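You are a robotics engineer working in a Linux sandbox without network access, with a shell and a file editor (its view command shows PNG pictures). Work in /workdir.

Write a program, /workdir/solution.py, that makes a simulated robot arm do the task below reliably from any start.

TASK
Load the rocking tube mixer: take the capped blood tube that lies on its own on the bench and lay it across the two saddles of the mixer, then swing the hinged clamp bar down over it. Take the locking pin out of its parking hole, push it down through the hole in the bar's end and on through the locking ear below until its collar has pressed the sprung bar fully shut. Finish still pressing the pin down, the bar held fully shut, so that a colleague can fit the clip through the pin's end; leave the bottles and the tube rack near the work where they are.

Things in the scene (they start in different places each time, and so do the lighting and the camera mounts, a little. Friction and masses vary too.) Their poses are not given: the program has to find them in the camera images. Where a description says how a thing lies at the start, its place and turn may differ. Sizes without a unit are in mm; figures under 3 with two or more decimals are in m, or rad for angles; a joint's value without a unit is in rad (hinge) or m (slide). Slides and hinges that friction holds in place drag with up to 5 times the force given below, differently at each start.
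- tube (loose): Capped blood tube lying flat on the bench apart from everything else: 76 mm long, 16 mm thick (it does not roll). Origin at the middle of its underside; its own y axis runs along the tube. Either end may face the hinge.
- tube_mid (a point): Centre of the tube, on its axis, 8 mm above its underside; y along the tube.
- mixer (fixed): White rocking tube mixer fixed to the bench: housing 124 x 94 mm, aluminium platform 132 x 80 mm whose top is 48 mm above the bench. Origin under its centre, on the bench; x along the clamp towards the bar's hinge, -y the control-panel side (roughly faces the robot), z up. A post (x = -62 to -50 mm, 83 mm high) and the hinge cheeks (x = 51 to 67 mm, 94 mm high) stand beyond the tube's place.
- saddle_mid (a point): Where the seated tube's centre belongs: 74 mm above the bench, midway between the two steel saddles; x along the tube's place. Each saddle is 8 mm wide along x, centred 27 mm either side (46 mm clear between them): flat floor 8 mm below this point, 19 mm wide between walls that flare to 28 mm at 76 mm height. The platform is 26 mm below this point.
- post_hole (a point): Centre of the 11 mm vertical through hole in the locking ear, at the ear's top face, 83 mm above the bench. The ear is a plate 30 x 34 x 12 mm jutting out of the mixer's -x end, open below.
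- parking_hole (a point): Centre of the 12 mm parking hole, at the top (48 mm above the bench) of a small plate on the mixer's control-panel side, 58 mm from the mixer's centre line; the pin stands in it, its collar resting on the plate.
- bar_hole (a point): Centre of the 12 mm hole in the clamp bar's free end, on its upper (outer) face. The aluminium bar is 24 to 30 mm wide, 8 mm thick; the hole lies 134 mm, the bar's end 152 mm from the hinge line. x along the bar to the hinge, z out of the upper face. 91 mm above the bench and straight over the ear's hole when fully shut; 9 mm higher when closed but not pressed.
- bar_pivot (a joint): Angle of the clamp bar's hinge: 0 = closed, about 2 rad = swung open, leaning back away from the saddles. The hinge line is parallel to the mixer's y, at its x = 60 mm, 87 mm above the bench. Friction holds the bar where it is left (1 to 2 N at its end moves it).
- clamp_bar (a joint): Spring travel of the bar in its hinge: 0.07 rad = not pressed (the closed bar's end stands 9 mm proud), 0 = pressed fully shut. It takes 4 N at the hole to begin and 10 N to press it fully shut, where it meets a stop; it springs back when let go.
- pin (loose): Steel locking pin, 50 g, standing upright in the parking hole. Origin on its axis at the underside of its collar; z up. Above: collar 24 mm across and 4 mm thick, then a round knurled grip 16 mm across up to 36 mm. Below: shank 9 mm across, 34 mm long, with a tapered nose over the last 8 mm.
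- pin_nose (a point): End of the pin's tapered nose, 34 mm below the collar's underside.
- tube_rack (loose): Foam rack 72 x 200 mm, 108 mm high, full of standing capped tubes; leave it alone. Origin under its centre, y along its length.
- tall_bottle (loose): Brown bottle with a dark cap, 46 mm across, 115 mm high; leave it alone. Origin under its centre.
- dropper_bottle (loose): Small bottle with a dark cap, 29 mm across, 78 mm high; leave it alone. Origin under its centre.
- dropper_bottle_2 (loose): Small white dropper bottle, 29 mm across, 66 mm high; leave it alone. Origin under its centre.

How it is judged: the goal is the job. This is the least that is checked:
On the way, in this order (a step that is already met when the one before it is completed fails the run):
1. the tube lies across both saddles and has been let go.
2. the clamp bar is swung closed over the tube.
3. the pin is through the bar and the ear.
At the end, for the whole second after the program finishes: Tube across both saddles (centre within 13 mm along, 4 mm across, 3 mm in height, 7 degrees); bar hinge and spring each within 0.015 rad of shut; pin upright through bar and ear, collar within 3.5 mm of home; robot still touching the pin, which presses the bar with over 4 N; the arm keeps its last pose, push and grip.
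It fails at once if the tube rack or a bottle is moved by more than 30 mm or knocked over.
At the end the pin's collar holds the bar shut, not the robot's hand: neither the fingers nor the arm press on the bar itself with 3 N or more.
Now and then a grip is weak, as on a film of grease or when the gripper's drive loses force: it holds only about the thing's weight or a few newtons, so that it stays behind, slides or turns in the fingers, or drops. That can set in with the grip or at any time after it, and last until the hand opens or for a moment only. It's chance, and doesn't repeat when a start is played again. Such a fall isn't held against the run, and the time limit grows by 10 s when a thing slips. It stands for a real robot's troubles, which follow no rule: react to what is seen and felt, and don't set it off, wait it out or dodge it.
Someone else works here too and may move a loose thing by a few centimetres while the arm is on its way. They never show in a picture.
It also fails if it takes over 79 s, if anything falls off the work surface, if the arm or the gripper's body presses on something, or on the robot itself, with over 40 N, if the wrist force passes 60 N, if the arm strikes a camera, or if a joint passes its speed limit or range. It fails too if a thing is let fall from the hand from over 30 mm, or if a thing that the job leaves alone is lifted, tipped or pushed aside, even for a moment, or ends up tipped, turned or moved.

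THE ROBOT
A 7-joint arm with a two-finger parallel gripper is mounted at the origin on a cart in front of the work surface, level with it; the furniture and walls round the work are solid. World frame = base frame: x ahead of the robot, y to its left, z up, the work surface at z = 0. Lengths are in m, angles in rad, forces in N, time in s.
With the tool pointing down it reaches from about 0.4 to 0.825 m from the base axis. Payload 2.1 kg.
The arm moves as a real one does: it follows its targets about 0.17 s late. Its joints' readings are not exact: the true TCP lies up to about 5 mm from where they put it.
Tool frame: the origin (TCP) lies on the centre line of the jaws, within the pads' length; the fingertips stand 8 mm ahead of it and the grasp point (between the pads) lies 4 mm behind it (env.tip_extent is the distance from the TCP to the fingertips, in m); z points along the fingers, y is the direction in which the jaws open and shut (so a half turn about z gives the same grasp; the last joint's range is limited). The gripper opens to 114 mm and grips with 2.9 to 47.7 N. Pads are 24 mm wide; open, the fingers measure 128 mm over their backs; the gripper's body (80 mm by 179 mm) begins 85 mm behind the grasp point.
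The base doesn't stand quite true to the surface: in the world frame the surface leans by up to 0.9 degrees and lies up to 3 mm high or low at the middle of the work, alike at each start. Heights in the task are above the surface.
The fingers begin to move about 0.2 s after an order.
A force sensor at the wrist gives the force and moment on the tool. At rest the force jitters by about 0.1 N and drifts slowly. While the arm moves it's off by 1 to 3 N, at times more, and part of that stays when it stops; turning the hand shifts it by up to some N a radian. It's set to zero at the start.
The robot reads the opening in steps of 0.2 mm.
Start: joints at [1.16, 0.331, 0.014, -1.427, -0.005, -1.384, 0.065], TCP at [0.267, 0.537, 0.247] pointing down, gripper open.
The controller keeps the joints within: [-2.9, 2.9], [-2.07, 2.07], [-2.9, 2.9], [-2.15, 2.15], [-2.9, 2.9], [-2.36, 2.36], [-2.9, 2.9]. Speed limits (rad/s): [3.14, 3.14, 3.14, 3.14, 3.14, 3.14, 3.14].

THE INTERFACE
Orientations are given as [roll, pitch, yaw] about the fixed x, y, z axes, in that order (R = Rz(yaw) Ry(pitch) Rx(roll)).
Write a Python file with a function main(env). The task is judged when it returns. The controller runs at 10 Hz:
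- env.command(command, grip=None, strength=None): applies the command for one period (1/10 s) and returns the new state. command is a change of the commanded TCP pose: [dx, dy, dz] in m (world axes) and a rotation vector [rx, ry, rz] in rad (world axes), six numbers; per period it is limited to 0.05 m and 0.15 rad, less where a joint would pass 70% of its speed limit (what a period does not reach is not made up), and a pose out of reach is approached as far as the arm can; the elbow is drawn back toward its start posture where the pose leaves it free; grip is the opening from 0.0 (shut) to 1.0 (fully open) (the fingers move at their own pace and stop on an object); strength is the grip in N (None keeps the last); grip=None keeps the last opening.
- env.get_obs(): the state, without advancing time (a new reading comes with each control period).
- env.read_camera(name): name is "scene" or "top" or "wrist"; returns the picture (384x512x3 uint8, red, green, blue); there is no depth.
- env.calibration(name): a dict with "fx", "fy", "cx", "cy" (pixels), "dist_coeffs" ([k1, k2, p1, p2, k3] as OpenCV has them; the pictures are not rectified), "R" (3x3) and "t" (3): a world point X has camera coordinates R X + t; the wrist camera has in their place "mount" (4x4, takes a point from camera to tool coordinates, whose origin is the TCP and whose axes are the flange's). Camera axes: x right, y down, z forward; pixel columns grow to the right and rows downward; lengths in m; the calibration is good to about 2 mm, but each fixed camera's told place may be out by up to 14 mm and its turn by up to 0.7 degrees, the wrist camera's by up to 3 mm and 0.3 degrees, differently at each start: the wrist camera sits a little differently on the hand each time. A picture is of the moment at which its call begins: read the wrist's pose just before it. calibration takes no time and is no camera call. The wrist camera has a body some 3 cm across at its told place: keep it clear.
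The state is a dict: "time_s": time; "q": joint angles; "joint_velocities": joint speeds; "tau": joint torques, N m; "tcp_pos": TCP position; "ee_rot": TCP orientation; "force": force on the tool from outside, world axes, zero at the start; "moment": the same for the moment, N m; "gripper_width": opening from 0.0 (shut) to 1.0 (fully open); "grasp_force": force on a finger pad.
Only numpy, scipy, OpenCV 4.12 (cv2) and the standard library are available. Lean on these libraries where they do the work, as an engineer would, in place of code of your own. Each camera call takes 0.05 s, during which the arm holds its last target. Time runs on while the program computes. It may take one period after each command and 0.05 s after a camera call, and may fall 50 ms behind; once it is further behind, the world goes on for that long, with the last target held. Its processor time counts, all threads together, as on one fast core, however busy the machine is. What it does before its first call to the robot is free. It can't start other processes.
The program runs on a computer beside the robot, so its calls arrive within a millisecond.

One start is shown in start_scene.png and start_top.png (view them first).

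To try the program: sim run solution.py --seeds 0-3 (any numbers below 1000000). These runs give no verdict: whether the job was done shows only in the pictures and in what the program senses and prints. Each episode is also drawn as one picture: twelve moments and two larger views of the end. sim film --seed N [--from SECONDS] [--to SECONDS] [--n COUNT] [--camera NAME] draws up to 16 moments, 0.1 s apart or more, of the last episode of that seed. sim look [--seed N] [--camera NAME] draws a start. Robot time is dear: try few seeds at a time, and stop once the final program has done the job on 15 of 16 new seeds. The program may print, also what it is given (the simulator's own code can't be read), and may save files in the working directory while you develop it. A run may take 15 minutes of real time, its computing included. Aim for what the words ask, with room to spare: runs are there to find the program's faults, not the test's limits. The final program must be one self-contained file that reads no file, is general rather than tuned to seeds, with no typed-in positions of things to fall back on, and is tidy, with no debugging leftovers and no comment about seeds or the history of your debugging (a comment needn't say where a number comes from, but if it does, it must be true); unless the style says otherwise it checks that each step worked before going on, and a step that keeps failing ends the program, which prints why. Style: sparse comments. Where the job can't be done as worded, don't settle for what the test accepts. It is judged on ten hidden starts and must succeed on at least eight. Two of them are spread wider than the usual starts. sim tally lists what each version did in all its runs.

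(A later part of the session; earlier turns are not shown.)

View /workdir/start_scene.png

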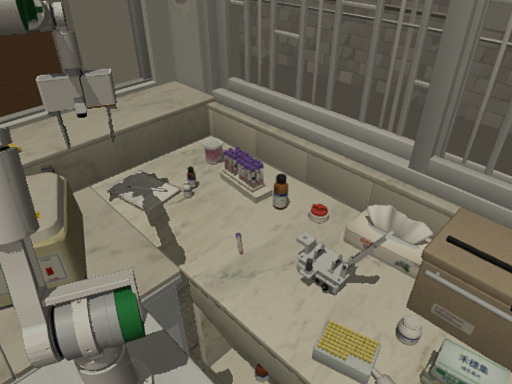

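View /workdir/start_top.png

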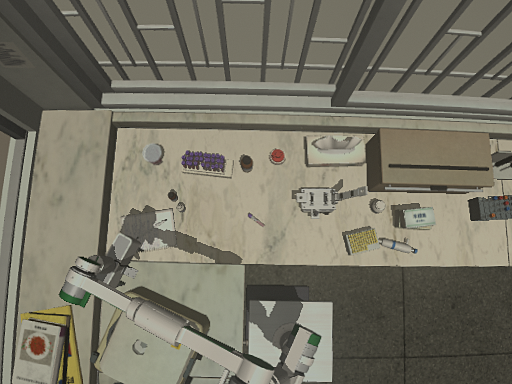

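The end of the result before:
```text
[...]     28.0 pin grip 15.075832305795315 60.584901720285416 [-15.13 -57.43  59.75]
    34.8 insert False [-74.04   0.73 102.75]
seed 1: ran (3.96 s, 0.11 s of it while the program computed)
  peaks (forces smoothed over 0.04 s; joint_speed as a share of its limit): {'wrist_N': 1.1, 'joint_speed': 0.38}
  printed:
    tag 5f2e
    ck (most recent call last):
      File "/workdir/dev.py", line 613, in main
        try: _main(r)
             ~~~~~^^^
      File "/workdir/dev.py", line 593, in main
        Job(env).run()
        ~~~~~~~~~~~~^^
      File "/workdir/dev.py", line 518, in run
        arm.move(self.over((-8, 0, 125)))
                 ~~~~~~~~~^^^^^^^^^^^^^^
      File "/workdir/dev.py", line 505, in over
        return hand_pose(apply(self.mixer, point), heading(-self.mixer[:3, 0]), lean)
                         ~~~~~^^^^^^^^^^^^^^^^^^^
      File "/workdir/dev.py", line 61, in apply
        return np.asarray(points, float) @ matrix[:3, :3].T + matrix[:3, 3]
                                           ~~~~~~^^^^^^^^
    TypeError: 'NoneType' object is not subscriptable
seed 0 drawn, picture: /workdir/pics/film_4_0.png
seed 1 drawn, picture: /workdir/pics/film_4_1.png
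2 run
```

```bash
cd /workdir; cat > lg.py <<'E'
import pickle,sys,numpy as np
np.set_printoptions(precision=1,suppress=True,linewidth=200,floatmode='fixed')
D=pickle.load(open(f'd/r_{sys.argv[1]}.pkl','rb'));L=D['log'];p0=L[4]['tcp_pos']
for r in sys.argv[2:]:
    a,b=map(float,r.split('-'));print()
    for o in L:
        if a<=o['time_s']<=b: print('%.1f'%o['time_s'],(o['cmd']+p0)*1e3,o['tcp_pos']*1e3,o['force'],'w%.1f g%.1f'%(o['gripper_width']*114,o['grasp_force']))
E
cat > sh.py <<'E'
import pickle,sys,numpy as np,cv2
ims=[]
for a in sys.argv[1:]:
    t,*r=a.split(':');lo,hi=map(float,r[0].split('-')) if r else (0,999)
    for n,o,im in pickle.load(open(f'd/r_{t}.pkl','rb'))['pics']:
        if lo<=o['time_s']<=hi:
            im=cv2.convertScaleAbs(im[...,::-1],alpha=230/np.percentile(im,99));cv2.putText(im,'%s %.1f'%(t,o['time_s']),(5,20),0,.6,(0,255,255),2);ims.append(im)
ims+=[ims[0]*0]*(-len(ims)%4)
cv2.imwrite('m.png',np.vstack([np.hstack(ims[i:i+4]) for i in range(0,len(ims),4)]))
E
python3 lg.py ff1d 8.5-10 13.5-14.5 17.8-22.1 26.8-28.5 31-36; python3 sh.py ff1d:3-99 5f2e:1-9
```

View /workdir/m.png

```text

8.5 [507.2 193.4  13.1] [507.4 191.9  14.9] [-0.8 -0.1  0.1] w34.1 g0.0
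8.6 [507.2 193.4  12.1] [507.4 191.9  13.9] [-0.7 -0.5 -0.1] w34.1 g0.0
8.7 [507.2 193.4  11.1] [507.4 191.9  12.9] [-0.6 -0.2  0.2] w34.1 g0.0
8.8 [507.2 193.4  10.1] [507.4 191.9  11.9] [-0.8 -0.2 -0.0] w34.1 g0.0
8.9 [507.2 193.4   9.1] [507.4 191.9  10.9] [-1.1 -0.2  0.1] w34.1 g0.0
9.0 [507.2 193.4   8.1] [507.4 191.9   9.9] [-0.8 -0.4  0.4] w34.1 g0.0
9.1 [507.2 193.4   7.1] [507.4 191.9   8.9] [-1.3 -0.2  3.7] w34.1 g2.2
9.2 [507.2 193.4   6.1] [507.4 191.9   8.9] [-1.6 -0.2  7.4] w34.1 g3.8
9.3 [507.2 193.4  11.2] [507.4 191.9   8.8] [-1.4 -0.3  8.6] w34.1 g4.2
9.4 [507.2 193.4  11.2] [507.4 191.8   8.8] [-1.4 -0.4  8.1] w34.1 g4.0
9.5 [507.2 193.4  11.2] [507.4 191.8   8.8] [0.1 0.0 4.9] w34.1 g2.4
9.6 [507.2 193.4  11.2] [507.3 191.9   9.0] [3.2 1.5 0.1] w25.7 g0.0
9.7 [507.2 193.4  11.2] [505.4 191.2   9.1] [-0.9 -0.3  0.1] w14.8 g24.9
9.8 [507.2 193.4  11.2] [506.0 191.1   9.2] [-0.4 -0.2  0.0] w14.8 g24.9
9.9 [507.2 193.4  21.8] [505.8 191.0   9.9] [-0.6 -0.0 -0.6] w14.8 g24.9

13.6 [573.0 -26.9  76.8] [573.3 -28.5  79.4] [-0.1  0.1 -0.0] w14.8 g24.9
13.7 [573.0 -26.9  75.3] [573.3 -28.5  77.9] [ 0.1  0.0 -0.0] w14.8 g24.9
13.8 [573.0 -26.9  73.8] [573.3 -28.5  76.4] [-0.0  0.0  0.1] w14.8 g24.9
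13.9 [573.0 -26.9  72.3] [573.3 -28.5  75.3] [-0.2  0.1  2.5] w14.8 g24.9
14.0 [573.0 -26.9  72.3] [573.3 -28.6  75.2] [-0.4  0.2  7.0] w14.8 g25.0
14.1 [573.0 -26.9  76.5] [573.3 -28.6  75.1] [-0.7  0.2  8.5] w14.8 g25.0
14.2 [573.0 -26.9  76.5] [573.4 -28.6  75.1] [-0.3  0.2  8.4] w14.8 g25.0
14.3 [573.0 -26.9  76.5] [573.5 -28.6  75.2] [-0.4  0.1  6.6] w14.8 g25.0
14.4 [573.0 -26.9  76.5] [572.5 -28.5  74.5] [-0.2 -0.5  0.7] w23.2 g0.0
14.5 [573.0 -26.9  76.5] [572.3 -28.3  74.2] [-0.2 -0.0  0.2] w32.5 g0.0

17.8 [ 541.1 -137.9  204.2] [ 536.1 -160.0  203.0] [-1.0 -3.5  1.3] w0.5 g2.7
17.9 [ 543.9 -127.9  206.1] [ 536.3 -157.8  204.2] [-0.8 -6.7  4.0] w0.5 g3.5
18.0 [ 546.6 -117.9  208.4] [ 538.3 -150.3  207.3] [-2.1 -8.3  8.1] w0.5 g4.1
18.1 [ 549.4 -107.8  210.0] [ 540.9 -140.0  209.6] [-2.0 -7.1  6.8] w0.5 g3.5
18.2 [552.2 -97.6 210.6] [ 544.0 -128.3  210.7] [-1.6 -6.6  5.6] w0.5 g3.0
18.3 [555.1 -87.4 210.3] [ 546.9 -117.0  211.4] [-0.8 -5.5  5.7] w0.5 g2.7
18.4 [557.9 -77.3 209.0] [ 549.9 -105.9  211.8] [-1.2 -4.8  5.0] w0.5 g2.4
18.5 [560.7 -67.3 206.8] [552.9 -94.6 211.8] [-1.1 -5.4  4.6] w0.5 g2.8
18.6 [563.4 -57.6 203.6] [556.0 -83.8 210.9] [-0.8 -4.8  5.0] w0.5 g2.9
18.7 [566.1 -48.2 199.4] [559.1 -73.1 209.0] [-0.5 -4.6  6.1] w0.5 g2.9
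18.8 [568.6 -39.2 194.4] [562.0 -62.8 206.2] [-0.8 -3.6  5.1] w0.5 g2.8
18.9 [571.0 -30.7 188.5] [565.6 -52.7 202.1] [-1.1 -3.5  5.2] w0.5 g2.9
19.0 [573.3 -22.8 181.8] [568.7 -41.7 196.4] [-1.3 -3.0  5.6] w0.5 g2.8
19.1 [575.4 -15.5 174.4] [571.4 -32.5 190.2] [-1.2 -3.0  5.8] w0.5 g2.8
19.2 [577.3  -8.9 166.3] [573.9 -24.0 183.3] [-1.3 -2.0  6.0] w0.5 g2.7
19.3 [579.0  -3.0 157.7] [576.1 -16.3 175.7] [-0.9 -2.2  5.1] w0.5 g2.7
19.4 [580.5   2.0 148.5] [578.2  -9.4 167.5] [-0.6 -1.4  5.7] w0.5 g2.7
19.5 [581.8   6.3 138.9] [580.0  -3.3 158.6] [-0.5 -1.4  5.6] w0.5 g2.6
19.6 [582.8   9.7 128.9] [581.5   2.0 149.3] [-0.4 -0.8  5.5] w0.5 g2.6
19.7 [583.4  11.6 122.1] [582.9   6.3 139.6] [-0.4 -1.3  5.2] w0.5 g2.5
19.8 [583.7  12.5 118.6] [583.9   9.3 131.0] [-0.4 -1.4  4.7] w0.5 g2.5
19.9 [583.7  12.5 118.6] [584.4  11.1 124.4] [-0.2 -1.4  4.7] w0.5 g2.4
20.0 [583.7  12.5 118.6] [584.7  11.9 121.1] [-0.1 -1.5  4.8] w0.5 g2.4
20.1 [583.7  12.5 117.1] [584.9  12.1 119.8] [-0.1 -1.1  5.2] w0.5 g2.5
20.2 [583.7  12.5 115.6] [585.0  12.4 118.5] [-0.2 -1.2  5.0] w0.5 g2.5
20.3 [583.7  12.5 114.1] [585.0  12.7 117.1] [-0.1 -1.3  5.1] w0.5 g2.5
20.4 [583.7  12.5 112.6] [585.1  12.9 115.5] [-0.0 -1.2  5.1] w0.5 g2.5
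20.5 [583.7  12.5 111.1] [585.1  13.2 114.0] [ 0.2 -1.3  5.1] w0.5 g2.5
20.6 [583.7  12.5 109.6] [585.2  13.4 112.5] [ 0.3 -1.1  5.0] w0.5 g2.5
20.7 [583.7  12.5 108.1] [585.3  13.6 111.0] [ 0.1 -0.7  5.0] w0.5 g2.5
20.8 [583.7  12.5 106.6] [585.3  13.7 109.5] [ 0.1 -0.8  5.5] w0.5 g2.5
20.9 [583.7  12.5 105.1] [585.4  13.9 108.0] [ 0.1 -0.8  5.0] w0.5 g2.5
21.0 [583.7  12.5 103.6] [585.4  14.0 106.5] [ 0.2 -0.6  5.4] w0.5 g2.6
21.1 [583.7  12.5 102.1] [585.6  14.1 105.3] [ 0.1 -0.4  6.5] w0.5 g3.2
21.2 [583.7  12.5 100.6] [585.7  14.2 104.1] [ 0.1 -0.5  7.6] w0.5 g3.7
21.3 [583.7  12.5  99.1] [585.8  14.2 103.0] [-0.2 -0.4  8.5] w0.5 g4.2
21.4 [583.7  12.5  97.6] [585.9  14.3 101.9] [-0.4 -0.3  9.5] w0.5 g4.7
21.5 [583.7  12.5  96.1] [585.8  14.3 100.9] [-0.6  0.0 10.7] w0.5 g5.2
21.6 [583.7  12.5  94.6] [585.8  14.4  99.9] [-0.3  0.1 12.0] w0.5 g6.0
21.7 [583.7  12.5  94.6] [585.8  14.4  99.7] [-0.4  0.3 15.6] w0.5 g7.8
21.8 [583.7  12.5  94.6] [585.9  14.3  99.6] [-0.8  0.4 16.7] w0.5 g8.4
21.9 [583.3  11.1 103.3] [585.9  14.3  99.6] [-0.8  0.3 16.9] w0.5 g8.4
22.0 [580.3   0.6 113.8] [585.6  14.4 100.2] [ 0.0  0.2 11.0] w0.5 g5.7

26.8 [521.4   3.2  64.2] [521.5   1.6  66.0] [-0.4 -0.1  0.1] w18.6 g0.0
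26.9 [521.4   3.2  62.7] [522.0   1.7  65.8] [-0.1  0.0  0.0] w18.6 g0.0
27.0 [521.4   3.2  61.2] [522.2   1.7  65.2] [-0.2 -0.2  0.4] w18.6 g0.0
27.1 [521.4   3.2  59.7] [522.1   1.7  63.6] [-0.0 -0.0  0.1] w18.6 g0.0
27.2 [521.4   3.2  58.2] [521.9   1.6  61.7] [-0.1  0.2 -0.1] w18.6 g0.0
27.3 [521.4   3.2  56.7] [521.8   1.6  59.8] [0.0 0.2 0.1] w18.6 g0.1
27.4 [521.4   3.2  55.2] [521.7   1.6  59.3] [-0.3  0.5  8.0] w18.6 g3.6
27.5 [521.4   3.2  59.9] [521.7   1.6  59.2] [-0.4  0.8 11.0] w18.6 g5.0
27.6 [521.4   3.2  59.9] [521.7   1.6  59.2] [-0.3  0.8 10.8] w18.6 g4.9
27.7 [521.4   3.2  59.9] [521.7   1.6  59.2] [-0.4  0.7  9.5] w18.6 g4.3
27.8 [521.4   3.2  59.9] [522.0   1.5  59.5] [-0.6  0.6  9.9] w15.1 g60.6
27.9 [521.4   3.2  59.9] [522.0   1.5  59.5] [-0.6  0.5  9.9] w15.1 g60.6
28.0 [521.4   3.2  59.9] [522.0   1.5  59.5] [-0.5  0.6  9.8] w15.1 g60.6
28.2 [521.4   3.2  62.1] [522.0   1.5  59.5] [-0.4  0.5  9.1] w15.1 g60.5
28.3 [521.4   3.2  66.6] [521.6   1.5  59.6] [0.7 0.0 3.1] w15.1 g60.1
28.4 [521.4   3.2  73.2] [520.8   1.4  61.2] [ 2.9  0.1 -1.3] w15.1 g59.2
28.5 [521.4   3.2  77.7] [520.7   1.4  67.0] [ 1.8 -0.2 -1.1] w15.1 g59.3

31.1 [592.1  43.9 149.8] [593.7  42.6 153.4] [-0.1 -0.0 -0.3] w15.1 g59.3
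31.2 [592.1  43.9 148.3] [594.3  42.6 152.4] [-0.0  0.1 -0.2] w15.1 g59.3
31.3 [592.1  43.9 146.8] [593.7  42.5 150.4] [-0.0  0.4 -0.6] w15.1 g59.3
31.4 [592.1  43.9 145.3] [593.1  42.5 148.5] [-0.1  0.1 -0.5] w15.1 g59.3
31.5 [592.1  43.9 143.9] [592.8  42.5 146.8] [-0.2  0.1 -0.1] w15.1 g59.3
31.6 [592.1  43.9 142.4] [592.6  42.5 145.1] [-0.2  0.1 -0.4] w15.1 g59.3
31.7 [592.1  43.9 140.9] [592.5  42.5 143.6] [-0.0  0.2 -0.3] w15.1 g59.3
31.8 [592.1  43.9 139.4] [592.5  42.5 142.0] [ 0.1  0.2 -0.4] w15.1 g59.3
31.9 [592.1  43.9 138.0] [592.4  42.5 140.5] [-0.1  0.1 -0.4] w15.1 g59.3
32.0 [592.1  43.9 136.5] [592.4  42.6 139.0] [-0.0  0.1 -0.3] w15.1 g59.3
32.1 [592.1  43.9 135.0] [592.4  42.5 137.5] [-0.0  0.1 -0.3] w15.1 g59.3
32.2 [592.1  43.9 133.5] [592.4  42.6 136.0] [ 0.0  0.1 -0.2] w15.1 g59.3
32.3 [592.1  43.9 132.1] [592.4  42.3 134.6] [ 0.1  0.1 -0.4] w15.1 g59.3
32.4 [592.1  43.9 130.6] [592.4  42.1 133.1] [-0.0  0.1 -0.4] w15.1 g59.3
32.5 [592.1  43.9 129.1] [592.4  42.0 131.7] [-0.1  0.3 -0.2] w15.1 g59.3
32.6 [592.1  43.9 127.7] [592.4  41.9 130.2] [-0.0  0.1 -0.3] w15.1 g59.3
32.7 [592.1  43.9 126.2] [592.4  41.9 128.7] [-0.1 -0.0 -0.2] w15.1 g59.3
32.8 [592.1  43.9 124.7] [592.4  41.9 127.3] [-0.1 -0.1  0.0] w15.1 g59.3
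32.9 [592.1  43.9 123.2] [592.4  42.1 125.8] [-0.0 -0.1 -0.3] w15.1 g59.3
33.0 [592.1  43.9 121.8] [592.3  42.3 124.3] [-0.2  0.1 -0.2] w15.1 g59.3
33.1 [592.1  43.9 120.3] [592.3  42.4 122.8] [-0.0  0.1 -0.2] w15.1 g59.3
33.2 [592.1  43.9 118.8] [592.5  42.3 121.5] [0.4 0.2 0.1] w15.1 g59.3
33.3 [592.1  43.9 117.3] [592.6  42.2 120.0] [ 0.5  0.2 -0.3] w15.1 g59.3
33.4 [592.1  43.9 115.9] [592.6  42.1 118.5] [ 0.4  0.1 -0.2] w15.1 g59.3
33.5 [592.1  43.9 114.4] [592.6  42.1 117.1] [ 0.6  0.4 -0.2] w15.1 g59.3
33.6 [592.1  43.9 112.9] [592.7  42.2 115.6] [ 0.6  0.0 -0.2] w15.1 g59.3
33.7 [592.1  43.9 111.4] [592.7  42.2 114.1] [ 0.9  0.0 -0.1] w15.1 g59.3
33.8 [592.1  43.9 110.0] [592.7  42.1 113.5] [-0.1 -0.0  3.1] w15.1 g59.6
33.9 [592.1  43.9 108.5] [592.8  42.3 112.1] [-0.2 -0.1  4.0] w15.1 g59.6
34.0 [592.1  43.9 107.0] [592.9  42.4 110.6] [-0.2  0.1  4.8] w15.1 g59.7
34.1 [592.1  43.9 105.5] [592.9  42.4 109.1] [-0.2  0.0  5.7] w15.1 g59.8
34.2 [592.1  43.9 104.1] [593.0  42.5 107.7] [-0.4  0.1  6.1] w15.1 g59.8
34.3 [592.1  43.9 102.6] [593.1  42.6 106.5] [-0.4  0.2  7.0] w15.1 g59.9
34.4 [592.1  43.9 101.1] [593.1  42.7 105.4] [-0.4 -0.0  7.8] w15.1 g59.9
34.5 [592.1  43.9  99.7] [593.1  42.7 104.3] [-0.3  0.2  8.5] w15.1 g60.0
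34.6 [592.1  43.9  98.2] [593.2  42.7 103.5] [-0.5  0.3 11.3] w15.1 g60.2
34.7 [592.1  43.9  98.2] [593.2  42.7 103.3] [-0.5  0.4 13.9] w15.1 g60.4
34.8 [592.1  43.9  98.2] [593.4  42.7 103.2] [-0.7  0.6 14.6] w15.1 g60.5
34.9 [592.1  43.9  98.2] [593.5  42.7 103.2] [-1.0  0.6 14.7] w15.1 g60.5
35.0 [592.1  43.9  98.2] [593.5  42.7 103.2] [-0.9  0.5 14.7] w15.1 g60.5
35.1 [592.1  43.9  98.2] [593.5  42.7 103.2] [-1.0  0.4 14.7] w15.1 g60.5
35.2 [592.1  43.9  98.2] [593.5  42.7 103.2] [-1.0  0.6 14.7] w15.1 g60.5
35.3 [592.1  43.9  98.2] [593.5  42.7 103.2] [-1.0  0.7 14.6] w15.1 g60.5
35.4 [592.1  43.9  98.2] [593.5  42.7 103.2] [-0.9  0.5 14.8] w15.1 g60.5
35.5 [592.1  43.9  98.2] [593.5  42.6 103.2] [-0.9  0.6 14.6] w15.1 g60.5
35.6 [592.1  43.9  98.2] [593.5  42.7 103.2] [-0.9  0.5 14.8] w15.1 g60.5
35.7 [592.1  43.9  98.2] [593.5  42.7 103.2] [-1.0  0.5 14.6] w15.1 g60.5
35.8 [592.1  43.9  98.2] [593.5  42.7 103.2] [-1.0  0.4 14.7] w15.1 g60.5
35.9 [592.1  43.9  98.2] [593.5  42.6 103.2] [-1.0  0.5 14.7] w15.1 g60.5
36.0 [592.1  43.9  98.2] [593.5  42.7 103.2] [-0.9  0.6 14.7] w15.1 g60.5
```

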